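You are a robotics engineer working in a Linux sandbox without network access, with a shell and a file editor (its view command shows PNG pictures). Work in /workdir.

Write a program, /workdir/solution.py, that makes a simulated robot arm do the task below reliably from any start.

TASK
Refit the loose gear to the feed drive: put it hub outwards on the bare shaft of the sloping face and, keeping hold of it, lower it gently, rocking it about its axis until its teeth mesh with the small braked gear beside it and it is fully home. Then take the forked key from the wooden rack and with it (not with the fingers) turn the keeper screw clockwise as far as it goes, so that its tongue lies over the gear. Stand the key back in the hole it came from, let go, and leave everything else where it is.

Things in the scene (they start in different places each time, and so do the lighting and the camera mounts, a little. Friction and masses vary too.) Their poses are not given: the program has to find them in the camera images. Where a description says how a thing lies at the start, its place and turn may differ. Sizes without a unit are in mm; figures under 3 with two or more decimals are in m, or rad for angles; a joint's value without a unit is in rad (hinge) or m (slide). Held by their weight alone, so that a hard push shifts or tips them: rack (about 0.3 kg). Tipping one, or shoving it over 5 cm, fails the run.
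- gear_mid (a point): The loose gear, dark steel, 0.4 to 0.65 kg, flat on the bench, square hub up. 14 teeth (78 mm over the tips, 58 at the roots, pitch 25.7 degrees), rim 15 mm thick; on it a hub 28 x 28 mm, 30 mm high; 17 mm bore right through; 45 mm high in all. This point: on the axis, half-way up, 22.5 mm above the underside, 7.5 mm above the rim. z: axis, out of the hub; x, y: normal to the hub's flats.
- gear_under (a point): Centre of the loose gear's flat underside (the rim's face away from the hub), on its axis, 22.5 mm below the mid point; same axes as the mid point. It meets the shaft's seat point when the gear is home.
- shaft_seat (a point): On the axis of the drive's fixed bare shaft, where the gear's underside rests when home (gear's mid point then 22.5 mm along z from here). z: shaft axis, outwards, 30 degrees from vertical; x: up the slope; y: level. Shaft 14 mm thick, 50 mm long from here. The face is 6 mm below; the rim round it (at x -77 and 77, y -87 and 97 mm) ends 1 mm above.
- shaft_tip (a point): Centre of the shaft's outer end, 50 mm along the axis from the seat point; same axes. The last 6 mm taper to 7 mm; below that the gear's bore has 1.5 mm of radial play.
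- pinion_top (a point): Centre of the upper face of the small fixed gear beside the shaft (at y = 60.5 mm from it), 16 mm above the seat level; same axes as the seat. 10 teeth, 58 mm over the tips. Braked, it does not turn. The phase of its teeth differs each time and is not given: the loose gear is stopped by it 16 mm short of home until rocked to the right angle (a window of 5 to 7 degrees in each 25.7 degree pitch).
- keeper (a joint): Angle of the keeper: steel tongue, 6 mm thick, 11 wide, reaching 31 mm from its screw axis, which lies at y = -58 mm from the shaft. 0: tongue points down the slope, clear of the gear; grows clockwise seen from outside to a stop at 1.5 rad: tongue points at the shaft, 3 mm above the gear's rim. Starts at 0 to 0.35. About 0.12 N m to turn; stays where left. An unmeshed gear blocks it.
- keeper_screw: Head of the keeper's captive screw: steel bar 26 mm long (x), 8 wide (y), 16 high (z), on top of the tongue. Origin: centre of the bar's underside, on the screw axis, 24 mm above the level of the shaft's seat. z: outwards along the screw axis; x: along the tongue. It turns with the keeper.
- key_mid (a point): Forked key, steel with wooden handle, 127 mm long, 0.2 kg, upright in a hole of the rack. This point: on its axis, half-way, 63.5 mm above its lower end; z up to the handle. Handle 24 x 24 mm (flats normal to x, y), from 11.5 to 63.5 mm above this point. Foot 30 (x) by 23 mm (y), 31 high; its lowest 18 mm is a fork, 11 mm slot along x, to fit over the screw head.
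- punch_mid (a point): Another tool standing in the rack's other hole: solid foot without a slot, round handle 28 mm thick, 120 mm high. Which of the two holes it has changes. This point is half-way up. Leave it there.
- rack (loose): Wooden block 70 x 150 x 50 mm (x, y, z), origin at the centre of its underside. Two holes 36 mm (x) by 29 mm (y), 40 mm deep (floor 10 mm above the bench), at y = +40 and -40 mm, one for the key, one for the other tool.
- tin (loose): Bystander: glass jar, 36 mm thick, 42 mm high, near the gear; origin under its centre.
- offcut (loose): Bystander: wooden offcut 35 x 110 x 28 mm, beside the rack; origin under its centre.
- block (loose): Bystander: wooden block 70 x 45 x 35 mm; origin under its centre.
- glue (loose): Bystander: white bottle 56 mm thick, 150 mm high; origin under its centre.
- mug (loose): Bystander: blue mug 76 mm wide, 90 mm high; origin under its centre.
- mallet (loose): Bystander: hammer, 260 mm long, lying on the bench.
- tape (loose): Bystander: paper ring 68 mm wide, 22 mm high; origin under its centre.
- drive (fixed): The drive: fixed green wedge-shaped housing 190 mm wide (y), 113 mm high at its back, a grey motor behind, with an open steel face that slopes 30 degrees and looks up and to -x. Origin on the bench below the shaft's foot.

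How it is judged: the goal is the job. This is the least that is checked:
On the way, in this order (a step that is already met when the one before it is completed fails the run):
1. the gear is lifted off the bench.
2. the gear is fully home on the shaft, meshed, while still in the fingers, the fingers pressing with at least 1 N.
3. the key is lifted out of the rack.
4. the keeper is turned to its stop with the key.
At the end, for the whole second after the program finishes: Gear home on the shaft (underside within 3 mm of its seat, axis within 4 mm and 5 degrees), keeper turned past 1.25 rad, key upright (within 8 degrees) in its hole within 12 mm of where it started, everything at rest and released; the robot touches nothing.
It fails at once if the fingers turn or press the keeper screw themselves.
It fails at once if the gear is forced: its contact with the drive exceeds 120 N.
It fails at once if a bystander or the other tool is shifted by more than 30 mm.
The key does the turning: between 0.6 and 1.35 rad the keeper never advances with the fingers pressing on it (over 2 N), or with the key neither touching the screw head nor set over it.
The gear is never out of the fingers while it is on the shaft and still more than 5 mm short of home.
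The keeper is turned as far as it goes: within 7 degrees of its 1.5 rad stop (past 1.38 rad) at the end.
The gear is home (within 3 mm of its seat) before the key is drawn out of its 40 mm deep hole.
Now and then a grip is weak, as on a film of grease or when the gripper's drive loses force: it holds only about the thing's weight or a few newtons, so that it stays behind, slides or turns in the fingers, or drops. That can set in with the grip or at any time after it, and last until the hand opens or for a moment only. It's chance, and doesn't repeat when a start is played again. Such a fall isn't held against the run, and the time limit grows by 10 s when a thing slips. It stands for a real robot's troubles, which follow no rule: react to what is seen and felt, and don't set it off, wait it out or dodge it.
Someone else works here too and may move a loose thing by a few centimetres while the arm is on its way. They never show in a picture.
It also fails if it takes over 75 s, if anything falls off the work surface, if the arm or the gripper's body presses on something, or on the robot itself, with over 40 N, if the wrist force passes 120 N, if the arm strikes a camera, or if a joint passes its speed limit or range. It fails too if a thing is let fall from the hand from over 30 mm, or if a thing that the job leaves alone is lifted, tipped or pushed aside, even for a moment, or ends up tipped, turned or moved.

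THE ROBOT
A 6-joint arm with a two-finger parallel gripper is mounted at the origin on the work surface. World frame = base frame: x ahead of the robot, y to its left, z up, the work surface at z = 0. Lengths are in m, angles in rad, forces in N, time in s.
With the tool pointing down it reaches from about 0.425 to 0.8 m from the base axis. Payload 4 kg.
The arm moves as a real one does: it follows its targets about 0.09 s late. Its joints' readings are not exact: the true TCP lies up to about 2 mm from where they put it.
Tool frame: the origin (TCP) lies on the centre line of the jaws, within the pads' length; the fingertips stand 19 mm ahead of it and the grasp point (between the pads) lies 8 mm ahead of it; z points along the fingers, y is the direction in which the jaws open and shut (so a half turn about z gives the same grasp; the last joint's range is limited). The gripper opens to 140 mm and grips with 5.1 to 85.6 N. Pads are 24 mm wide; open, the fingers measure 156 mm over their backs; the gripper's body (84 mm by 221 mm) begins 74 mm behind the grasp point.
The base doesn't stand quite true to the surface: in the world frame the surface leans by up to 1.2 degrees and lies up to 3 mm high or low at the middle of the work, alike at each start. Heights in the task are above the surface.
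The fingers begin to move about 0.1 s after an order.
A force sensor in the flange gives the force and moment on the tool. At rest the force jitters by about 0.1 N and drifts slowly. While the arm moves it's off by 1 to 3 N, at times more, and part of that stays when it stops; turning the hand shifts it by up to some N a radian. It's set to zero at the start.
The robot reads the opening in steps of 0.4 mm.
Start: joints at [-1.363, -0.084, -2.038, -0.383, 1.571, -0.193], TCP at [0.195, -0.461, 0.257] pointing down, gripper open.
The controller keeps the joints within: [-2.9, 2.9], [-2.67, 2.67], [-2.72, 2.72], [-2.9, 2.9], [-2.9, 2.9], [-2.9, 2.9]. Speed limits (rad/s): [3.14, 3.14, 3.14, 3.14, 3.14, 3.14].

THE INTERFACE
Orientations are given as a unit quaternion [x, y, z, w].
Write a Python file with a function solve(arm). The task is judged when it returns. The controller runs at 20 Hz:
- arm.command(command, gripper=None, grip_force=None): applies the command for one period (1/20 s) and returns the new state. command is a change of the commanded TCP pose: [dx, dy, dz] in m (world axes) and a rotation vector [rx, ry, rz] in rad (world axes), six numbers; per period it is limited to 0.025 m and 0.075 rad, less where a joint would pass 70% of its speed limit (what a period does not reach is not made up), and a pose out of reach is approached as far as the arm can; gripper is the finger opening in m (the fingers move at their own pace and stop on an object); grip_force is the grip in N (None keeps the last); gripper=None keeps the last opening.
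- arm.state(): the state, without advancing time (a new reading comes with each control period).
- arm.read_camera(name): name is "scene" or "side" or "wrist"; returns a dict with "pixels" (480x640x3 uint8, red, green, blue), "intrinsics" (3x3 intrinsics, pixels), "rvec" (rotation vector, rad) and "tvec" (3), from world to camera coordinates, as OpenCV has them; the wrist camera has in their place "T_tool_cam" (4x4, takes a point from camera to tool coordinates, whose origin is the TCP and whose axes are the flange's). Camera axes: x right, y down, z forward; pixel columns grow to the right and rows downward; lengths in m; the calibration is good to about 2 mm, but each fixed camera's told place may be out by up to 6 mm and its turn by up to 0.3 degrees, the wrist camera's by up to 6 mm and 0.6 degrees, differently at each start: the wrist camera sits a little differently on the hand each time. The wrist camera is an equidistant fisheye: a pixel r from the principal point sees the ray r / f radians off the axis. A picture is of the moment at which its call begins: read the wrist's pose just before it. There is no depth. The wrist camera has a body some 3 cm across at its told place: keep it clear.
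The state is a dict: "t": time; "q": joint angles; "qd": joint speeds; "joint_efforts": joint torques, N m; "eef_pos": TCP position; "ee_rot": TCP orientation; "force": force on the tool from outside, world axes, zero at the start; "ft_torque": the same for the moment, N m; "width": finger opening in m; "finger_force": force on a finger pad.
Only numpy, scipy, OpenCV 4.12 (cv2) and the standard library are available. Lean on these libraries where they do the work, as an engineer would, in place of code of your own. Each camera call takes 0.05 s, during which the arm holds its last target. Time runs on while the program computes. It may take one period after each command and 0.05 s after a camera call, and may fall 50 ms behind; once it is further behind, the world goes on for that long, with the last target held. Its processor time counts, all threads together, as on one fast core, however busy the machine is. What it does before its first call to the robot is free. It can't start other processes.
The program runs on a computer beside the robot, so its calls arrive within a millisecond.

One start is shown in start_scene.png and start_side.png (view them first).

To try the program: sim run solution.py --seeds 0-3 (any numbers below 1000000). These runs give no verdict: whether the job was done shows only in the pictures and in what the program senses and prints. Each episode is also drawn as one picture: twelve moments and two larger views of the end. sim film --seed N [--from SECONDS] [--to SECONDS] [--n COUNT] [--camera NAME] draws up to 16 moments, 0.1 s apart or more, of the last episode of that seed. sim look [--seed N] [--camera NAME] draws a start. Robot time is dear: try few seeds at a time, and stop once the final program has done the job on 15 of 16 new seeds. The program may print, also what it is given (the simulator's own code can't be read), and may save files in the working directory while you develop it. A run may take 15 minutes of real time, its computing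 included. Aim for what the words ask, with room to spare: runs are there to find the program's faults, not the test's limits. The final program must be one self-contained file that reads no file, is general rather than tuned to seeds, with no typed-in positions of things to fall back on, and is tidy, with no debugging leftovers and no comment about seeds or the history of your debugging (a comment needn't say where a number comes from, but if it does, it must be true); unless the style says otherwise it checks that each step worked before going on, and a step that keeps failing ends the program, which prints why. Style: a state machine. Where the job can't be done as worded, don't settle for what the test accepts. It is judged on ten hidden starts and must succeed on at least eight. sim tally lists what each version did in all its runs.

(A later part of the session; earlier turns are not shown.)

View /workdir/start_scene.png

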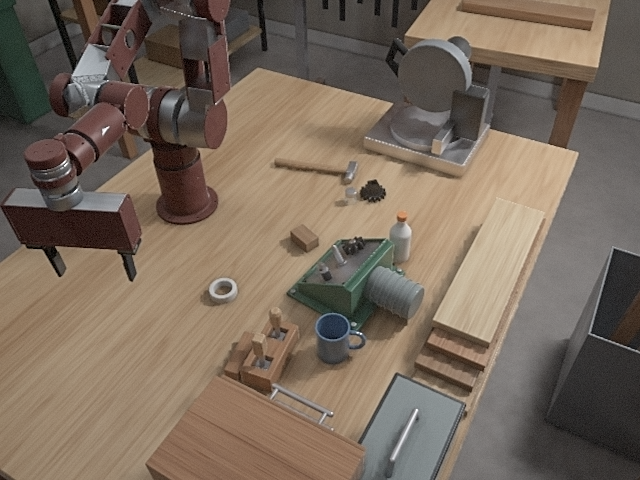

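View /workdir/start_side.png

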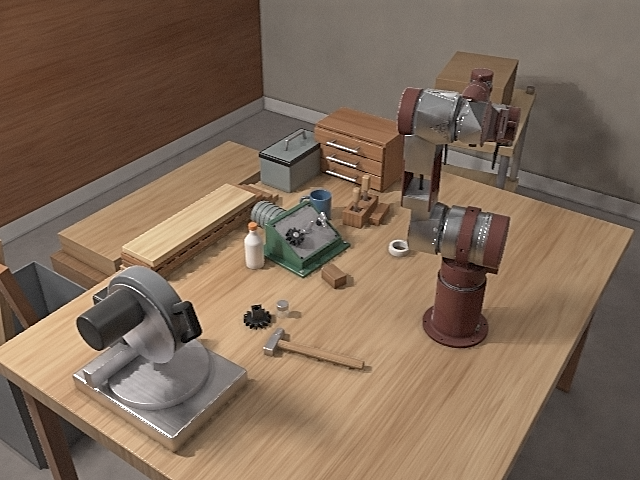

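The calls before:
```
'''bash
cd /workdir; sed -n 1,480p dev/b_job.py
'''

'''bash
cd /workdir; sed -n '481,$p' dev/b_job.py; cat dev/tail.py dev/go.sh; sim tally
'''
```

```text


# ---------------------------------------------------------------- the arm

PERIOD = 0.05
GRIP_FORCE = 60.0
JOINT_LIMITS = np.array([2.9, 2.67, 2.72, 2.9, 2.9, 2.9])


def joints_at(tool):
    """Joint angles for a tool pose, on the branch the arm starts in; None if out of reach."""
    shoulder, upper, fore, offset, wrist_link, hand = 0.3015, 0.3156, 0.3128, 0.0957, 0.227, 0.2415
    wrist = tool[:3, 3] - hand * tool[:3, 2]
    base = np.arctan2(wrist[1], wrist[0]) - np.arcsin(min(1, offset / norm(wrist[:2])))
    ahead, side = spin(base)[:3, :2].T
    link = np.cross(tool[:3, 2], side)
    link /= norm(link)
    joint4 = wrist - wrist_link * link
    out, up = joint4 @ ahead, joint4[2] - shoulder
    cosine = (out ** 2 + up ** 2 - upper ** 2 - fore ** 2) / (2 * upper * fore)
    if abs(cosine) > 1:
        return None
    elbow = np.arccos(cosine)
    lift = np.arctan2(out, up) - np.arctan2(fore * np.sin(elbow), upper + fore * cosine)
    return np.array([base, lift, -elbow, np.arctan2(link @ ahead, link[2]) - lift - elbow,
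                     np.arccos(-tool[:3, 2] @ side), np.arctan2(-link @ tool[:3, 1], link @ tool[:3, 0])])


def strain(tools):
    """How far (rad) the worst of the tool poses is from being comfortably within the arm's range."""
    worst = 0.0
    for tool in tools:
        q = joints_at(tool)
        if q is None:
            return np.pi
        worst = max(worst, np.max(abs(q) - JOINT_LIMITS + (0.1, 0.1, 0.06, 0.1, 0.1, 0.5)), 0.35 + q[2])
    return worst


def path(start, goal, arch):
    """A function from 0..1 to tool poses, swinging round the base and arching up on the way."""
    swing = wrap(bearing_of(goal) - bearing_of(start))
    end = spin(-swing) @ goal
    # The turn about the vertical is kept apart from the tilt, so that it never takes the long way round.
    twist = wrap(yaw_of(goal) - bearing_of(goal)) - wrap(yaw_of(start) - bearing_of(start))
    tilt = turn_of(spin(-twist) @ end @ inv(start))
    straight = norm(goal[:2, 3] - start[:2, 3]) < 0.1

    def at(u):
        T = spin(u * (swing + twist)) @ pose(rotvec=u * tilt) @ start
        if straight:
            T[:3, 3] = (1 - u) * start[:3, 3] + u * goal[:3, 3]
        else:
            T[:3, 3] = apply(spin(u * swing), (1 - u) * start[:3, 3] + u * end[:3, 3])
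        T[2, 3] += arch * np.sin(np.pi * u)
        return T

    return at


class Trouble(Exception):
    """A step did not work; next_state, if given, is where to go on from."""

    def __init__(self, why, next_state=None):
        super().__init__(why)
        self.next_state = next_state


class Dropped(Trouble):
    """The fingers have closed on nothing."""


class Robot:
    """The arm, its hand and its cameras."""

    def __init__(self, arm):
        self.arm = arm
        self.state = arm.state()
        self.target = self.tool
        self.opening = self.width
        self.held_width = None
        self.mount = None

    @property
    def tool(self):
        return pose(self.state["eef_pos"], Rotation.from_quat(self.state["ee_rot"]).as_rotvec())

    @property
    def width(self):
        return self.state["width"]

    @property
    def time(self):
        return self.state["t"]

    def step(self, target):
        change = np.r_[target[:3, 3] - self.target[:3, 3], turn_of(target @ inv(self.target))]
        self.state = self.arm.command(change, gripper=self.opening, grip_force=GRIP_FORCE)
        self.target = target
        if self.held_width and self.width < self.held_width - 8 * MM:
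            self.held_width = None
            raise Dropped("the fingers have lost what they held")

    def move(self, goal, speed=0.45, arch=0.0, limit=25.0):
        """Move smoothly to a tool pose; back off if the force changes by more than limit."""
        at = path(self.target, goal, arch)
        samples = [at(u) for u in np.linspace(0, 1, 9)]
        joints = [joints_at(T) for T in samples]
        if any(q is None for q in joints):
            raise Trouble("a pose is out of reach")
        length = max(norm(b[:3, 3] - a[:3, 3]) for a, b in zip(samples, samples[1:])) * 8
        angle = max(norm(turn_of(b @ inv(a))) for a, b in zip(samples, samples[1:])) * 8
        sweep = abs(wrap(np.diff(joints, axis=0))).max() * 8
        duration = max(1.5 * max(length / speed, angle / 1.3, sweep / 1.8), np.sqrt(6 * length / 1.5), 0.15)
        before = self.state["force"]
        trail = [self.target]
        for u in np.linspace(0, 1, int(duration / PERIOD) + 2)[1:]:
            trail.append(at(u * u * (3 - 2 * u)))
            self.step(trail[-1])
            if norm(self.state["force"] - before) > limit:
                for T in trail[-2:-9:-1]:
                    self.step(T)
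                raise Trouble("the hand ran into something")

    def hold(self, seconds):
        for _ in range(round(seconds / PERIOD)):
            self.step(self.target)

    def settle(self):
        """Wait for the arm to stand still, and take any lasting lag as its new target."""
        self.hold(0.2)
        for _ in range(10):
            if abs(self.state["qd"]).max() < 0.015:
                break
            self.step(self.target)
        if norm(self.tool[:3, 3] - self.target[:3, 3]) > 2 * MM:
            self.hold(0.3)
            self.target = self.tool

    def close(self):
        """Close the fingers until they stop; returns the width."""
        self.opening = 0.0
        widths = []
        while len(widths) < 6 or abs(widths[-1] - widths[-4]) > 0.3 * MM and len(widths) < 30:
            self.step(self.target)
            widths.append(self.width)
        return self.width

    def open(self, width):
        self.held_width = None
        self.opening = width
        for _ in range(20):
            self.step(self.target)
            if abs(self.width - width) < 3 * MM:
                break

    def fixed_views(self):
        shots = [self.arm.read_camera(name) for name in ("scene", "side")]
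        return [View(shot, inv(pose(shot["tvec"], shot["rvec"]))) for shot in shots]

    def look(self, settle=True):
        if settle:
            self.settle()
        self.state = self.arm.state()
        return wrist_view(self.arm.read_camera("wrist"), self.tool, self.mount, self.width)


class Feeler:
    """Feeds a held thing along the z axis of frame, giving way to the forces on it.

    grip is the thing's pose in the tool frame. It starts at height, free of contact.
    """

    def __init__(self, robot, frame, grip, height):
        self.robot, self.frame, self.grip = robot, frame, grip
        self.command, self.sway, self.turn = np.array([0.0, 0.0, height]), np.zeros(3), 0.0
        robot.settle()
        readings = []
        for _ in range(2):
            robot.step(robot.target)
            readings.append(np.r_[robot.state["force"], robot.state["ft_torque"]])
        self.zero = np.mean(readings, axis=0)
        self.restart()

    def restart(self):
        self.pressed_for, self.free_for = 0.0, np.inf
        self.deadline = self.robot.time + 12

    @property
    def force(self):
        return (self.robot.state["force"] - self.zero[:3]) @ self.frame[:3, :3]

    @property
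    def torque(self):
        """The moment about the feed axis."""
        return (self.robot.state["ft_torque"] - self.zero[3:]) @ self.frame[:3, 2]

    @property
    def place(self):
        return inv(self.frame) @ self.robot.tool @ self.grip

    @property
    def height(self):
        return self.place[2, 3]

    def regrip(self, grip):
        """Take note that the thing sits higher or lower in the hand than was thought."""
        rise = (inv(self.frame) @ self.robot.tool @ grip)[2, 3] - self.height
        self.grip = self.grip @ shift(z=rise)
        self.command[2] += rise
        self.restart()

    def step(self, speed, push=None, deadband=3.0):
        """One period of feeding in at speed (out if negative); on contact, press with push instead."""
        force = self.force
        if norm(force) > 60 or self.robot.time > self.deadline:
            self.command[2] = self.height
            self.robot.step(self.robot.tool)
            self.restart()
            raise Trouble("the held thing is jammed")
        excess = np.sign(force[:2]) * np.maximum(abs(force[:2]) - deadband, 0)
        self.command[:2] += np.clip(0.04 * MM * excess, -0.5 * MM, 0.5 * MM)
        self.command[:2] = np.clip(self.command[:2], -6 * MM, 6 * MM)
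        feed = speed * PERIOD
        if push:
            self.free_for = 0.0 if force[2] > 0.55 * push else self.free_for + PERIOD
            if self.free_for < 0.22:
                self.pressed_for += PERIOD * (self.free_for == 0)
                feed = min(feed, 0.012 * MM * (push - force[2]))
            else:
                self.pressed_for = 0.0
        self.command[2] -= feed
        self.robot.step(self.frame @ shift(*self.command + self.sway) @ spin(self.turn) @ inv(self.grip))


# ---------------------------------------------------------------- the job

CLEAR = 0.17            # carried things and fingertips pass above this height
FINGERS_CLEAR = CLEAR + 0.025
GEAR_HOVER = 80 * MM    # above the seat
KEY_HOVER = 42 * MM     # above the tongue
KEY_GRASP_HEIGHT = 97 * MM
WORKSPACE = shift(0.5), (0.22, 0.5)     # its middle and half-widths
FORK_PLAY = 0.12        # the key turns this far before it takes the screw head along
LEANS = np.array([0, 8, -8, 16, -16, 22, 28, 34, 40]) * DEG


def grasp(height, quarter, lean):
    """The tool pose, in a thing's frame, that holds it by a pair of flats at height on its axis."""
    return spin(quarter * np.pi / 2) @ shift(z=height) @ pitch(lean) @ FLIP @ inv(GRASP_POINT)


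def gear_grasp(quarter, lean):
    """A grasp of the hub with the fingertips 3 mm above the rim."""
    return grasp((18 + 11 * np.cos(lean) + 12 * np.sin(abs(lean))) * MM, quarter, lean)


def overhead(place, height, yaw):
    """A tool pose, pointing down, whose camera is straight above place."""
    return shift(place[0, 3], place[1, 3], height) @ spin(yaw) @ shift(-0.08, -0.012) @ FLIP


def upright(T):
    """T stood level on the bench, at the same place and yaw."""
    return shift(T[0, 3], T[1, 3]) @ spin(yaw_of(T))


def squared(grip, hold):
    """grip as the pads leave it: centred between them, with its flats as flush as in the grasp hold."""
    error = grip @ hold
    return shift(error[0, 3], 0, error[2, 3]) @ pitch(turn_of(error)[1]) @ inv(hold)


class State(Enum):
    SURVEY = auto()
    STUDY_DRIVE = auto()
    FIND_GEAR = auto()
    PICK_GEAR = auto()
    CARRY_GEAR = auto()
    START_GEAR = auto()
    MESH_GEAR = auto()
    RELEASE_GEAR = auto()
    FIND_KEY = auto()
    PICK_KEY = auto()
    CARRY_KEY = auto()
    ENGAGE_KEY = auto()
    TURN_KEEPER = auto()
    CHECK_KEEPER = auto()
    RETURN_KEY = auto()
    STAND_KEY = auto()
    DONE = auto()
    # Recovery
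    SET_GEAR_DOWN = auto()
    SEARCH_GEAR = auto()
    SEARCH_KEY = auto()
    RETRIEVE_KEY = auto()


class Job:
    """The state machine. Each state is the method of the same name and returns the next state."""

    MAX_FAILURES = 4

    def __init__(self, arm):
        self.robot = Robot(arm)
        self.views = []             # pictures that show where the bench is clear
        self.drive = self.seat = self.gear = self.key = self.rack = self.bottle = None
        self.gear_spot = None       # where the gear lay on the bench
        self.gear_leads = []        # further places where it may be
        self.hole = None            # the key's pose in its hole, in the rack's frame
        self.pinion_phase = self.keeper_angle = None
        self.keeper_closed = self.key_missed = False
        self.held = None            # model of the thing in the hand
        self.hold = None            # the grasp that was planned for it
        self.grip = None            # its pose in the tool frame, as last seen
        self.first_grip = None      # and as it was taken
        self.key_flip = 0.0         # which way round the fork goes on the screw head
        self.feeler = None

    def run(self):
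        state, failures = State.SURVEY, dict.fromkeys(State, 0)
        while state is not State.DONE:
            print(f"{self.robot.time:5.1f} s  {state.name}")
            try:
                state = getattr(self, state.name.lower())()
            except Trouble as trouble:
                print(f"         {trouble}")
                failures[state] += 1
                if failures[state] >= self.MAX_FAILURES:
                    print(f"Giving up: {state.name} keeps failing: {trouble}")
                    return
                if not isinstance(trouble, Dropped):
                    state = trouble.next_state or state
                elif self.held is GEAR:
                    self.gear, state = self.held_pose(), State.SEARCH_GEAR
                else:
                    self.key, state = self.held_pose(), State.SEARCH_KEY
        print(f"{self.robot.time:5.1f} s  done")

    # ---- shared steps

    def rise(self, height=FINGERS_CLEAR):
        if self.robot.target[2, 3] < height - 2 * MM:
            self.robot.move(raised(self.robot.target, height))

    def take(self, model, place, hold, width, retry):
        """Close the fingers on the thing at place and check that they lie flat on it."""
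        robot = self.robot
        closed = robot.close()
        DBG('closed',None,[],closed,robot.state['finger_force'])
        if abs(closed - width) > 2 * MM:
            robot.open(width + 22 * MM)
            raise Trouble(f"the fingers stopped at {closed / MM:.0f} mm, not {width / MM:.0f} mm", retry)
        robot.held_width = closed
        self.held, self.hold = model, hold
        self.grip = self.first_grip = squared(inv(robot.tool) @ place, hold)

    def carry(self, place, **options):
        """Move the held thing to place."""
        self.robot.move(place @ inv(self.grip), **options)

    def held_pose(self):
        return self.robot.tool @ self.grip

    def grip_is_sound(self, view):
        """Measure the held thing's pose in the hand; False once it has slipped or been pressed weakly."""
        robot = self.robot
        grip, score = find_held(self.held, view, robot.tool, self.grip)
        grip = squared(grip, self.hold)
        eye = robot.mount[:3, 3]
        # Changes below a millimetre are the picture's noise, which must not add up from look to look.
        if score > 0.2 and seen_shift(self.held, self.grip, grip, eye) > 1 * MM:
            self.grip = grip
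        slip = seen_shift(self.held, self.first_grip, self.grip, eye)
        DBG('held',view,[(self.held,self.robot.tool@grip)],score,(grip@self.hold)[:3,3]*1e3,turn_of(grip@self.hold)[1]/DEG,'shift',seen_shift(self.held, self.first_grip, grip, eye)*1e3,self.robot.state['finger_force'],self.robot.width*1e3)
        return (slip < (3.5 if self.held is GEAR else 2.5) * MM and abs(robot.width - robot.held_width) < 1.5 * MM
                and robot.state["finger_force"] > GRIP_FORCE / 2)

    def update_seat(self, view, *hidden_by):
        """Measure the drive again, from the picture in which the held thing is measured."""
        view.blockers += hidden_by
        seat, score = track(DRIVE, self.seat, view, (2, 2, 2, 0.15, 0.15, 0.5), 3)
        d=inv(self.seat)@seat
        DBG('seat',view,[(m,seat) for m in DRIVE],score,d[:3,3]*1e3,turn_of(d)/DEG)
        if score > 0.35:
            self.seat = seat

    def read_keeper(self, view, largest):
        turn, s = best_angle(KEEPER, self.seat @ SCREW_AXIS, [view], -np.arange(-0.05, largest, 0.025))
        DBG('keeper',view,[(KEEPER,self.seat@SCREW_AXIS@spin(turn))],-turn,s)
        return -turn

    # ---- looking round

    def survey(self):
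        robot = self.robot
        if robot.mount is None:
            mount, score = calibrate(robot.arm.read_camera("wrist"), robot.width)
            if score < 0.5:
                robot.move(spin(0.15) @ robot.target)
                robot.settle()
                raise Trouble("the wrist camera does not see the fingers well")
            robot.mount = mount
        self.views = robot.fixed_views()
        drive, = scan(self.views, DRIVE_COLOURS, *WORKSPACE, 0.008, np.arange(-50, 51, 10) * DEG)
        robot.move(shift(max(drive[0, 3] - 0.06, 0.42), drive[1, 3] / 2, 0.28) @ FLIP)
        self.views.append(robot.look())
        self.drive, = scan(self.views, DRIVE_COLOURS, shift(*drive[:2, 3]), (0.12, 0.12), 0.005,
                           np.arange(-60, 61, 5) * DEG)
        self.gear, = scan(self.views, GEAR_COLOURS, *WORKSPACE, 0.005)
        self.rack, = scan(self.views, RACK_COLOURS, *WORKSPACE, 0.005, np.arange(-90, 90, 12) * DEG)
        return State.STUDY_DRIVE

    def drive_viewpoint(self, distance):
        """The tool pose nearest to square on the drive's face, at about distance, that is within reach."""
        seat = self.drive @ SEAT_ON_BENCH
        return min((seat @ pitch(lean) @ shift(-0.04, -0.01, distance) @ FLIP for lean in LEANS if lean >= 0),
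                   key=lambda tool: strain([tool]))

    def study_drive(self):
        robot = self.robot
        robot.move(self.drive_viewpoint(0.12))
        view = robot.look()
        seat, score = find_drive(view, self.drive)
        if score < 0.35:
            self.rise(0.26)
            raise Trouble("the drive is not where it seemed to be", State.SURVEY)
        self.seat = fit(DRIVE, seat, [view, self.views[-1]], (2, 2, 2, 0.5, 0.5, 1), (2,))
        self.views.append(view)
        self.bottle, = scan(self.views, BOTTLE_COLOURS, shift(*self.drive[:2, 3]), (0.2, 0.3), 0.004)
        self.pinion_phase, s1 = best_angle(PINION, self.seat @ PINION_AXIS, [view], np.arange(36) * DEG)
        self.keeper_angle = self.read_keeper(view, 0.5)
        DBG('drive',view,[(RIM,self.seat),(FITTINGS,self.seat),(PINION,self.seat@PINION_AXIS@spin(self.pinion_phase))],score,self.seat[:3,3]*1e3,(self.seat@inv(SEAT_ON_BENCH))[:2,2]*1e3,yaw_of(self.seat)/DEG,self.pinion_phase/DEG,s1)
        return State.FIND_GEAR

    # ---- the gear

    def find_gear(self):
        robot = self.robot
        self.rise()
        robot.opening = 0.06
        robot.move(overhead(self.gear, FINGERS_CLEAR + max(self.gear[2, 3], 0) / 2, bearing_of(self.gear)) @ shift(0.03))
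        view = robot.look()
        on_drive = self.gear[2, 3] > 0.025
        ground = self.gear if on_drive else upright(self.gear)
        gear, score = (None, 0) if on_drive else find_flat_gear(view, ground, 0.08)
        if score < 0.35:
            place, = scan([view], GEAR_ON_DRIVE_COLOURS if on_drive else GEAR_COLOURS, ground, (0.03, 0.03), 0.003)
            gear, score = best([(gear, score), find_tilted_gear(view, place)])
        DBG('gear',view,[(GEAR,gear)],score,gear[:3,3]*1e3,tilt_of(gear)/DEG,(gear-self.gear)[:2,3]*1e3)
        if score < 0.26:
            if self.gear_leads:
                self.gear = self.gear_leads.pop(0)
                raise Trouble("the gear is not there; trying the next place")
            raise Trouble("the gear is not where it seemed to be, or not hub up", State.SEARCH_GEAR)
        self.gear = gear
        if gear[2, 3] < 6 * MM and tilt_of(gear) < 3 * DEG:
            self.gear_spot = gear
        self.views.append(view)
        return State.PICK_GEAR

    def gear_on_shaft(self):
        place = inv(self.seat) @ self.gear
        return norm(place[:2, 3]) < 5 * MM and place[2, 3] < 45 * MM and tilt_of(place) < 10 * DEG

    def plan_gear_grasp(self):
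        """The grasp that is within reach at both ends, has room, and leans and twists least."""
        def cost(option):
            quarter, lean = option
            pick = self.gear @ gear_grasp(quarter, lean)
            work = [self.seat @ shift(z=h) @ gear_grasp(0, lean) for h in (0, GEAR_HOVER)]
            hard = strain([pick, self.gear @ shift(z=0.05) @ gear_grasp(quarter, lean), raised(pick, 0.21), *work])
            if hard > 1:
                return np.inf
            return 100 * hard + crowding(self.views, self.bottle, pick) + 2 * abs(lean) + 0.3 * abs(joints_at(pick)[5])

        option=min(product(range(4), LEANS), key=cost)
        DBG('plan',None,[],option,cost(option),[round(crowding(self.views,self.bottle,self.gear@gear_grasp(k,0)),2) for k in range(4)])
        return gear_grasp(*option)
```

```text
    def pick_gear(self):
        robot = self.robot
        hold = self.plan_gear_grasp()
        slack = (3, 3, 2, 0.5, 0.5, 2) if self.gear is self.gear_spot else (4, 4, 5, 4, 4, 3)
        robot.opening = 0.05
        robot.move(raised(self.gear @ shift(z=40 * MM) @ hold, FINGERS_CLEAR - 0.02))
        for height, speed in ((40 * MM, 0.3), (0, 0.12)):
            robot.move(self.gear @ shift(z=height) @ hold, speed, limit=12)
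            view = robot.look()
            gear, score = track([GEAR], self.gear, view, slack, 8)
            DBG('gear',view,[(GEAR,gear)],score,gear[:3,3]*1e3,tilt_of(gear)/DEG)
            if score < 0.26:
                raise Trouble("the gear has been moved", State.FIND_GEAR)
            self.gear = gear
        self.take(GEAR, self.gear, hold, 28 * MM, State.FIND_GEAR)
        if self.gear_on_shaft():
            start = (inv(self.seat) @ self.gear)[2, 3] + 2 * MM
            self.carry(self.gear_home() @ shift(z=start))
            self.feeler = Feeler(robot, self.gear_home(), self.grip, start)
            return State.MESH_GEAR
        robot.move(shift(z=15 * MM) @ robot.target)
        if not self.grip_is_sound(robot.look()):
            raise Trouble("the gear slips as it is lifted", State.SET_GEAR_DOWN)
        return State.CARRY_GEAR

    def gear_home(self):
        """The meshed gear's pose that has the hand's camera side most nearly up the slope."""
        in_mesh = -wrap(self.pinion_phase + np.pi / 2, 2 * np.pi / 10) * 10 / 14
        natural = -yaw_of(self.hold)
        return self.seat @ spin(natural + wrap(in_mesh - natural, GEAR_PITCH))

    def carry_gear(self):
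        robot = self.robot
        hover = self.gear_home() @ shift(z=GEAR_HOVER)
        if norm(self.held_pose()[:3, 3] - hover[:3, 3]) > 0.01:
            self.carry(raised(self.held_pose(), CLEAR))
            self.carry(hover, arch=0.025)
        view = robot.look()
        if not self.grip_is_sound(view):
            raise Trouble("the gear has slipped in the fingers", State.SET_GEAR_DOWN)
        self.update_seat(view, (GEAR_BULK, self.held_pose()))
        return State.START_GEAR

    def start_gear(self):
        """Feed the gear over the end of the shaft."""
        home = self.gear_home()
        self.carry(home @ shift(z=54 * MM))
        feeler = self.feeler = Feeler(self.robot, home, self.grip, 54 * MM)
        while feeler.height > 38 * MM:
            feeler.step(0.02, 10)
            if feeler.pressed_for > 1.0:
                self.carry(home @ shift(z=GEAR_HOVER))
                raise Trouble("the gear does not go onto the shaft", State.CARRY_GEAR)
        return State.MESH_GEAR

    def mesh_gear(self):
        """Lower the gear, rocking it about the angle seen to mesh; more widely while teeth stand on teeth."""
        robot, feeler = self.robot, self.feeler
        amplitude, phase = 2 * DEG, 0.0
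        while feeler.height > 11 * MM and feeler.pressed_for < (8 if feeler.height < 20 * MM else 0.6):
            if feeler.pressed_for:
                amplitude = min(amplitude + 0.15 * DEG, 0.6 * GEAR_PITCH)
            if feeler.height < 21 * MM:
                phase += min(0.55, 0.9 * DEG / amplitude)
                feeler.turn = amplitude * np.sin(phase)
            feeler.step(0.01 if feeler.height < 21 * MM else 0.03, 8)
        feeler.turn = yaw_of(feeler.place)
        while feeler.pressed_for < 0.3 and feeler.height > -10 * MM:
            feeler.turn += np.clip(0.01 * feeler.torque, -0.005, 0.005)
            feeler.step(0.02 if feeler.height > 4 * MM else 0.006, 8)
        DBG('home',None,[],feeler.place[:3,3]*1e3,feeler.command*1e3,feeler.force,yaw_of(feeler.place)/DEG,amplitude/DEG)
        self.grip_is_sound(robot.look(settle=False))
        feeler.regrip(self.grip)
        if feeler.height > 3 * MM:
            raise Trouble(f"the gear stops {feeler.height / MM:.0f} mm short of home")
        return State.RELEASE_GEAR

    def release_gear(self):
        robot = self.robot
        gear = self.held_pose()
        robot.open(0.045)
        robot.move(shift(*self.seat[:3, 2] * 0.06) @ robot.target)
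        view = robot.look()
        gear, _ = snap([GEAR], [gear @ spin(a * DEG) for a in range(-8, 9, 2)], view, 4)
        self.gear, score = track([GEAR], gear, view, (2, 2, 2, 0.5, 0.5, 3), 1)
        self.update_seat(view, (GEAR_BULK, self.seat))
        DBG('gearhome',view,[(GEAR,self.gear)],score,(inv(self.seat)@self.gear)[:3,3]*1e3); _D[-1][3].pop()
        if score > 0.26 and (inv(self.seat) @ self.gear)[2, 3] > 8 * MM:
            raise Trouble("the gear is not home after all", State.PICK_GEAR)
        return State.FIND_KEY

    def set_gear_down(self):
        """Put a slipping gear back on the bench, to take it afresh."""
        robot, spot = self.robot, self.gear_spot
        if norm(self.held_pose()[:2, 3] - spot[:2, 3]) > 0.03:
            self.carry(raised(self.held_pose(), 0.14))
            self.carry(raised(spot, CLEAR), arch=0.03, speed=0.35)
            self.carry(raised(spot, 0.035), speed=0.25)
            self.grip_is_sound(robot.look())
            self.carry(raised(spot, 0.012))
        start = (inv(spot) @ self.held_pose())[2, 3]
        if start > 3 * MM:
            feeler = Feeler(robot, spot, self.grip, start)
            while not feeler.pressed_for and feeler.height > -2 * MM:
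                feeler.step(0.015, 6)
        self.gear = spot
        robot.open(0.05)
        return State.FIND_GEAR

    def look_for_lost(self, place):
        """Open the hand and look down on place from high up."""
        self.robot.opening = 0.12
        self.rise(0.26)
        self.robot.move(overhead(place, 0.26, bearing_of(place)) @ shift(0.04))
        return self.robot.look()

    def search_gear(self):
        """List the places that look like the gear, on the bench and on the drive's face, likeliest first."""
        view = self.look_for_lost(self.gear)
        leads = scan(self.robot.fixed_views() + [view], GEAR_COLOURS, *WORKSPACE, 0.005, count=3)
        leads += scan([view], GEAR_COLOURS, upright(self.gear), (0.2, 0.2), 0.005, count=2)
        leads = [T for T in leads if norm(T[:2, 3] - self.drive[:2, 3]) > 0.1]
        leads += scan([view], GEAR_ON_DRIVE_COLOURS, self.seat, (0.09, 0.09), 0.004, count=2)
        scored = [(T, snap([GEAR_TEETH], [T @ spin(a) for a in np.arange(4) * GEAR_PITCH / 4], view, 10)[1])
                  for T in leads]
        DBG('lost',view,[(GEAR_TEETH,T) for T in leads],[((T[:3,3]*1e3).round(),round(s,2)) for T,s in scored])
        self.gear, *self.gear_leads = [T for T, _ in sorted(scored, key=lambda lead: -lead[1])][:3]
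        return State.FIND_GEAR

    # ---- the key

    def look_at_rack(self, height):
        """Measure the rack from straight above; returns the picture."""
        robot = self.robot
        for _ in range(3):
            robot.move(overhead(self.rack, height, bearing_of(self.rack)))
            view = robot.look()
            rack, score = find_rack(view, upright(self.rack), 0.08, np.arange(-90, 90, 6) * DEG)
            off_centre = norm(rack[:2, 3] - self.rack[:2, 3])
            DBG('rack',view,[(RACK,rack),(RACK_MOUTHS,rack)],score,rack[:3,3]*1e3,yaw_of(rack)/DEG,off_centre)
            self.rack = rack
            if score > 0.35 and off_centre < 0.035:
                return view
        raise Trouble("cannot make out the rack")

    def find_key(self):
        self.rise(0.21)
        self.robot.opening = 0.08
        view = self.look_at_rack(0.23)
        self.views.append(view)
        if self.hole is None:
            evidence = key_evidence(view, self.rack)
            DBG('evidence',None,[],evidence)
            if abs(evidence) < 0.1:
                self.rack = shift(0.025) @ self.rack
                raise Trouble("cannot tell the key from the other tool")
            self.hole = RACK_HOLES[0 if evidence > 0 else 1]
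            return State.PICK_KEY
        view.blockers.append((RACK_WALLS, self.rack))
        self.key, score = track([KEY], self.rack @ self.hole, view, (2, 2, 1, 1, 1, 3), 7)
        DBG('key',view,[(KEY,self.key)],score,(inv(self.rack@self.hole)@self.key)[:3,3]*1e3)
        self.key_missed = score < 0.35
        if self.key_missed:
            raise Trouble("the key is not in its hole", State.SEARCH_KEY)
        return State.DONE if self.keeper_closed else State.PICK_KEY

    def key_on_screw(self, angle, height=0.0, flip=None):
        return self.seat @ SCREW_AXIS @ shift(z=height) @ spin((self.key_flip if flip is None else flip) - angle)

    def plan_key_grasp(self, key):
        """As for the gear; jaws across the slot are preferred, for they centre it on the screw head."""
        def cost(option):
            quarter, lean, flip = option
            hold = grasp(KEY_GRASP_HEIGHT, quarter, lean)
            work = [self.key_on_screw(angle, h, flip) @ hold
                    for angle in (self.keeper_angle, 0.9, KEEPER_STOP + 0.25) for h in (0, KEY_HOVER)]
            hard = strain([key @ hold, shift(z=CLEAR) @ key @ hold, *work])
            if hard > 1:
                return np.inf
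            return (100 * hard + crowding(self.views, self.bottle, key @ hold) + 2 * abs(lean) + 0.8 * (quarter % 2)
                    + 0.3 * (abs(joints_at(key @ hold)[5]) + abs(joints_at(work[2])[5])))

        option = min(product(range(4), LEANS, (0, np.pi)), key=cost)
        DBG('plan',None,[],option,cost(option),[round(crowding(self.views,self.bottle,key@grasp(.097,k,0)),2) for k in range(4)])
        quarter, lean, self.key_flip = option
        return grasp(KEY_GRASP_HEIGHT, quarter, lean)

    def track_key_in_rack(self, key, radius):
        view = self.robot.look()
        view.blockers.append((RACK_WALLS, self.rack))
        key, score = track([KEY], key, view, (2, 2, 1, 0.5, 0.5, 2), radius)
        DBG('key',view,[(KEY,key)],score,(inv(self.rack@self.hole)@key)[:3,3]*1e3,turn_of(inv(self.rack@self.hole)@key)/DEG)
        return key, score

    def pick_key(self):
        robot = self.robot
        key = self.rack @ self.hole
        hold = self.plan_key_grasp(key)
        robot.opening = 0.046
        for height, speed in ((60 * MM, 0.3), (0, 0.15)):
            robot.move(key @ shift(z=height) @ hold, speed, limit=12)
            key, score = self.track_key_in_rack(key, 7)
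            if score < 0.3:
                raise Trouble("the key is not where it was", State.FIND_KEY)
        self.take(KEY, key, hold, 24 * MM, State.FIND_KEY)
        self.carry(key @ shift(z=25 * MM), speed=0.12)
        view = robot.look()
        view.blockers.append((RACK_WALLS, self.rack))
        if not self.grip_is_sound(view):
            raise Trouble("the key slips as it is lifted", State.STAND_KEY)
        return State.CARRY_KEY

    def carry_key(self):
        robot = self.robot
        hover = self.key_on_screw(self.keeper_angle, KEY_HOVER)
        if norm(self.held_pose()[:3, 3] - hover[:3, 3]) > 0.15:
            self.carry(raised(self.held_pose(), CLEAR))
            self.carry(hover, arch=0.03)
        else:
            self.carry(hover)
        view = robot.look()
        if not self.grip_is_sound(view):
            raise Trouble("the key has slipped in the fingers", State.RETURN_KEY)
        self.update_seat(view, (GEAR_BULK, self.seat), (KEY, self.held_pose()))
        return State.ENGAGE_KEY

    def engage_key(self):
        """Set the fork over the screw head, wiggling it if it lands on top."""
        robot = self.robot
        self.carry(self.key_on_screw(self.keeper_angle, 21 * MM))
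        feeler = self.feeler = Feeler(robot, self.key_on_screw(self.keeper_angle), self.grip, 21 * MM)
        stuck = 0.0
        while feeler.height > 12 * MM and stuck < 4:
            stuck += PERIOD if feeler.pressed_for or stuck else 0
            size = min(stuck / 2.5, 1)
            feeler.turn = 9 * DEG * size * np.sin(2.6 * stuck)
            feeler.sway = np.array([0, 3.5 * MM * size * np.sin(7 * stuck), 0])
            feeler.step(0.012, 5)
        while feeler.pressed_for < (0.1 if feeler.height < 5 * MM else 0.5) and feeler.height > -5 * MM:
            feeler.step(0.025 if feeler.height > 5 * MM else 0.008, 6)
        DBG('engaged',None,[],feeler.place[:3,3]*1e3,feeler.command*1e3,feeler.force,stuck)
        self.grip_is_sound(robot.look(settle=False))
        feeler.regrip(self.grip)
        if feeler.height > 6 * MM:
            self.lift_key_off()
            raise Trouble("the fork does not go over the screw head", State.CHECK_KEEPER)
        feeler.command[2] = feeler.height + 2 * MM
        return State.TURN_KEEPER

    def turn_keeper(self):
        """Turn clockwise until the moment rises at the stop, then ease off and lift the key away."""
        feeler, rate = self.feeler, 0.0
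        for _ in range(3):
            feeler.step(0, deadband=7)
        to_stop = KEEPER_STOP + FORK_PLAY - self.keeper_angle
        running, stopped = feeler.torque, False
        while not stopped and -feeler.turn < to_stop + 0.2:
            near_stop = -feeler.turn > to_stop - 0.13
            rate = max(rate - 0.2, 0.3) if near_stop else min(rate + 0.15, 0.8)
            feeler.turn -= rate * PERIOD
            running += 0.08 * (feeler.torque - running)
            feeler.step(0, deadband=7)
            stopped = feeler.torque - running > (0.28 if near_stop else 0.7)
        self.keeper_closed = stopped and near_stop
        DBG('turned',None,[],self.keeper_angle-feeler.turn,self.keeper_angle-yaw_of(feeler.place),feeler.torque,running,feeler.force,feeler.command*1e3,self.keeper_closed)
        for feeler.turn in np.linspace(feeler.turn, yaw_of(feeler.place) + FORK_PLAY, 6):
            feeler.step(0, deadband=7)
        self.lift_key_off()
        return State.CHECK_KEEPER

    def lift_key_off(self):
        feeler = self.feeler
        while feeler.command[2] < 22 * MM:
            feeler.step(-0.04, deadband=7)
        self.robot.move(shift(*self.seat[:3, 2] * (KEY_HOVER - feeler.command[2])) @ self.robot.target)

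    def check_keeper(self):
        """See that the key has come away and that the tongue lies over the gear."""
        robot = self.robot
        if not self.grip_is_sound(robot.look()):
            if (inv(self.key_on_screw(0)) @ self.held_pose())[2, 3] < 18 * MM:
                self.key = self.held_pose()
                raise Trouble("the key has stayed on the screw head", State.SEARCH_KEY)
            if self.keeper_closed:
                return State.RETURN_KEY
        robot.move(self.drive_viewpoint(0.18))
        view = robot.look()
        sound = self.grip_is_sound(view)
        self.update_seat(view, (GEAR_BULK, self.seat), (KEY, self.held_pose()))
        self.keeper_angle = self.read_keeper(view, KEEPER_STOP + 0.1)
        self.keeper_closed = self.keeper_angle > KEEPER_STOP - 0.08
        if not self.keeper_closed:
            raise Trouble(f"the keeper is {KEEPER_STOP - self.keeper_angle:.2f} rad short of its stop",
                          State.CARRY_KEY if sound else State.RETURN_KEY)
        return State.RETURN_KEY

    def return_key(self):
        robot = self.robot
        self.carry(raised(self.held_pose(), 0.145))
        self.carry(raised(self.rack @ self.hole, CLEAR - 0.01), arch=0.03)
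        view = robot.look()
        self.grip_is_sound(view)
        view.blockers += [(KEY, self.held_pose()), (TOOL_BULK, self.rack @ spin(np.pi) @ self.hole)]
        rack, score = track([RACK, RACK_MOUTHS], self.rack, view, (1.5, 1.5, 0.5, 0.1, 0.1, 0.7))
        d=inv(self.rack)@rack
        DBG('rack',view,[(RACK,rack),(RACK_MOUTHS,rack)],score,d[:3,3]*1e3,yaw_of(d)/DEG)
        if score > 0.4:
            self.rack = rack
        else:
            self.look_at_rack(0.28)
            self.carry(raised(self.rack @ self.hole, CLEAR - 0.01))
        self.carry(self.rack @ self.hole @ shift(z=75 * MM), speed=0.3, limit=12)
        sound = self.grip_is_sound(robot.look())
        self.carry(self.rack @ self.hole @ shift(z=(46 if sound else 54) * MM), speed=0.3, limit=12)
        return State.STAND_KEY

    def stand_key(self):
        """Lower the key to the floor of its hole, wiggling it if it lands on the edge, and let go."""
        robot = self.robot
        hole = self.rack @ self.hole
        feeler = Feeler(robot, hole, self.grip, (inv(hole) @ self.held_pose())[2, 3])
        stuck = 0.0
        while feeler.height > 26 * MM and stuck < 3:
            stuck += PERIOD if feeler.pressed_for or stuck else 0
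            feeler.sway = 2.5 * MM * stuck * np.array([np.cos(6 * stuck), np.sin(6 * stuck), 0])
            feeler.step(0.04 if feeler.height < 35 * MM else 0.018, 4.5, deadband=1.5)
        while feeler.pressed_for < 0.1 and feeler.height > -8 * MM:
            feeler.step(0.04 if feeler.height > 7 * MM else 0.012, 5, deadband=1.5)
        DBG('stood',None,[],feeler.place[:3,3]*1e3,feeler.command*1e3,feeler.force,stuck)
        view = robot.look(settle=False)
        view.blockers.append((RACK_WALLS, self.rack))
        self.grip_is_sound(view)
        if (inv(hole) @ self.held_pose())[2, 3] > 20 * MM:
            raise Trouble("the key does not go into its hole", State.RETURN_KEY)
        robot.open(0.046)
        robot.move(shift(z=0.07) @ robot.target, 0.3)
        if tilt_of(robot.target @ FLIP) > 42 * DEG:
            return State.FIND_KEY
        self.key, score = self.track_key_in_rack(hole, 9)
        if score < 0.3:
            raise Trouble("the key does not seem to stand in its hole", State.FIND_KEY)
        return State.DONE if self.keeper_closed else State.PICK_KEY

    def search_key(self):
        """Look for a lost key: in its hole, standing on the screw head, or lying on the bench or the drive."""
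        robot = self.robot
        robot.open(0.05)
        screw = self.key_on_screw(0)
        if norm((self.rack @ self.hole - self.key)[:2, 3]) < 0.02 and not self.key_missed:
            return State.FIND_KEY
        view = self.look_for_lost(self.key)
        self.update_seat(view, (GEAR_BULK, self.seat))
        view.blockers.pop()
        findings = [find_fallen_key(view, upright(self.key), 0.25, KEY_ON_BENCH_COLOURS),
                    find_fallen_key(view, self.seat, 0.1, KEY_ON_DRIVE_COLOURS)]
        if norm((screw - self.key)[:3, 3]) < 0.07:
            guesses = [self.seat @ SCREW_AXIS @ pitch(-tilt * DEG) @ spin(yaw_of(inv(self.seat) @ self.key) + turn * DEG)
                       for tilt in range(0, 21, 3) for turn in (-8, 0, 8)]
            findings.append(track([KEY], snap([KEY], guesses, view, 6)[0], view, (2, 2, 2, 3, 3, 3), 1))
        self.key, score = best(findings)
        DBG('lost',view,[(KEY,self.key)],[((T[:3,3]*1e3).round(),round(tilt_of(T)/DEG),round(s,2)) for T,s in findings])
        if score < 0.3:
            self.key, = scan(robot.fixed_views(), KEY_ON_BENCH_COLOURS, *WORKSPACE, 0.005, np.arange(0, 360, 15) * DEG)
            raise Trouble("the key is nowhere to be seen")
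        self.views.append(view)
        return State.RETRIEVE_KEY

    def plan_key_retrieval(self):
        """A grasp of the fallen key, clear of the ground, with which it can be stood in its hole."""
        def hold_for(quarter, lean):
            hold = grasp(KEY_GRASP_HEIGHT + 4 * MM, quarter, lean)
            return hold @ shift(z=-6 * MM * abs(np.sin(lean)))

        def cost(option):
            quarter, lean, flip = option
            hold = hold_for(quarter, lean)
            pick, put = self.key @ hold, self.rack @ self.hole @ spin(flip) @ hold
            hard = strain([pick, pick @ shift(z=-0.05), raised(pick, 0.2), put, shift(z=CLEAR) @ put])
            if hard > 1 or tilt_of(pick @ FLIP) > 50 * DEG:
                return np.inf
            other_tool = (self.rack @ spin(np.pi) @ self.hole)[:3, 3]
            room = apply(put, HAND_ROOM)
            in_the_way = np.any((norm(room[:, :2] - other_tool[:2], axis=1) < 0.03) & (room[:, 2] < 0.15))
            return (100 * hard + 10 * in_the_way + sum(crowding(self.views, self.bottle, T) for T in (pick, put))
                    + abs(lean) + tilt_of(pick @ FLIP) + 0.3 * (abs(joints_at(pick)[5]) + abs(joints_at(put)[5])))

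        option = min(product(range(4), np.array([0, 25, -25, 50, -50, 65, -65]) * DEG, (0, np.pi)), key=cost)
        DBG('plan',None,[],option,cost(option))
        if cost(option) > 10:
            raise Trouble("the fallen key cannot be reached", State.SEARCH_KEY)
        self.hole = self.hole @ spin(option[2])
        return hold_for(*option[:2])

    def retrieve_key(self):
        robot = self.robot
        hold = self.plan_key_retrieval()
        robot.opening = 0.046
        back = shift(z=-0.055)
        robot.move(raised(self.key @ hold @ back, 0.22))
        for offset, speed in ((back, 0.3), (np.eye(4), 0.12)):
            robot.move(self.key @ hold @ offset, speed, limit=12)
            view = robot.look()
            self.key, score = track([KEY], self.key, view, (2, 2, 2, 1.5, 1.5, 1.5), 10)
            DBG('key',view,[(KEY,self.key)],score,self.key[:3,3]*1e3,tilt_of(self.key)/DEG)
            if score < 0.25:
                raise Trouble("the key is not where it seemed to be", State.SEARCH_KEY)
        self.take(KEY, self.key, hold, 24 * MM, State.SEARCH_KEY)
        if tilt_of(self.key) < 55 * DEG:
            self.carry(self.key @ shift(z=KEY_HOVER), speed=0.06)
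        self.rise(0.24)
        return State.RETURN_KEY


def solve(arm):
    Job(arm).run()

import pickle,os,sys,traceback
sys.path.insert(0,'/workdir/dev')
np.set_printoptions(precision=2,suppress=True,linewidth=200,legacy='1.25')
_D=[]
def DBG(tag,view,items,*a):
    print('        #',tag,*[round(float(x),3) if isinstance(x,(float,np.floating)) else x for x in a])
    if view is not None: _D.append((tag,len(_R.shots)-1,view.camera.copy(),list(view.blockers),[(m,T.copy()) for m,T in items]))
class _Rec:
    def __init__(s,arm): s.arm=arm;s.log=[];s.shots=[]
    def state(s): return s.arm.state()
    def command(s,c,gripper=None,grip_force=None):
        if s.log and s.log[-1][0]['t']>84.5: raise RuntimeError('time')
        if 'HOOK' in globals(): gripper,grip_force=HOOK(s,gripper,grip_force)
        st=s.arm.command(c,gripper=gripper,grip_force=grip_force); s.log.append((st,s.job.robot.target,gripper)); return st
    def read_camera(s,n):
        st=s.arm.state(); c=s.arm.read_camera(n); s.shots.append((n,st,c)); return c
def solve(arm):
    global _R
    _R=_Rec(arm);job=_R.job=Job(_R)
    try: job.run()
    except BaseException: traceback.print_exc(file=sys.stdout)
    names={id(v):k for k,v in globals().items() if isinstance(v,Model)}
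    nm=lambda l:[(names.get(id(m)),T) for m,T in l]
    key='%04d'%int(abs(_R.shots[1][2]['tvec'][2])*1e6%1e4) if len(_R.shots)>1 else 'x'
    pickle.dump(dict(log=_R.log,shots=_R.shots,dbg=[(t,i,c,nm(b),nm(it)) for t,i,c,b,it in _D],seat=job.seat,mount=job.robot.mount,rack=job.rack),open('/workdir/data/r_%s.pkl'%key,'wb'));print('rec',key)
cd /workdir; cat dev/a_vision.py dev/b_job.py dev/tail.py $2 > dev/run.py; sim run dev/run.py --seeds $1
version 1, dev/p0.py: 2 runs, on seeds 0-1; peak wrist force 0 N, highest fall 0 mm, largest shift of a thing to be left alone 0 mm
version 2, dev/p1.py: 1 runs, on seeds 1; peak wrist force 2 N, highest fall 0 mm, largest shift of a thing to be left alone 0 mm
version 3, dev/p2.py: 8 runs, on seeds 2-9; peak wrist force 4 N, highest fall 0 mm, largest shift of a thing to be left alone 0 mm
version 4, dev/run.py: 1 runs, on seeds 1; peak wrist force 10 N, highest fall 0 mm, largest shift of a thing to be left alone 2 mm
version 5, dev/run.py: 4 runs, on seeds 2-5; peak wrist force 10 N, highest fall 0 mm, largest shift of a thing to be left alone 2 mm
version 6, dev/run.py: 4 runs, on seeds 6-9; peak wrist force 9 N, highest fall 0 mm, largest shift of a thing to be left alone 2 mm
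version 7, dev/run.py: 4 runs, on seeds 8,103,112,118; peak wrist force 19 N, highest fall 0 mm, largest shift of a thing to be left alone 312 mm
version 8, dev/run.py: 2 runs, on seeds 8,103; peak wrist force 15 N, highest fall 0 mm, largest shift of a thing to be left alone 2 mm
The program as it stands hasn't run.
```

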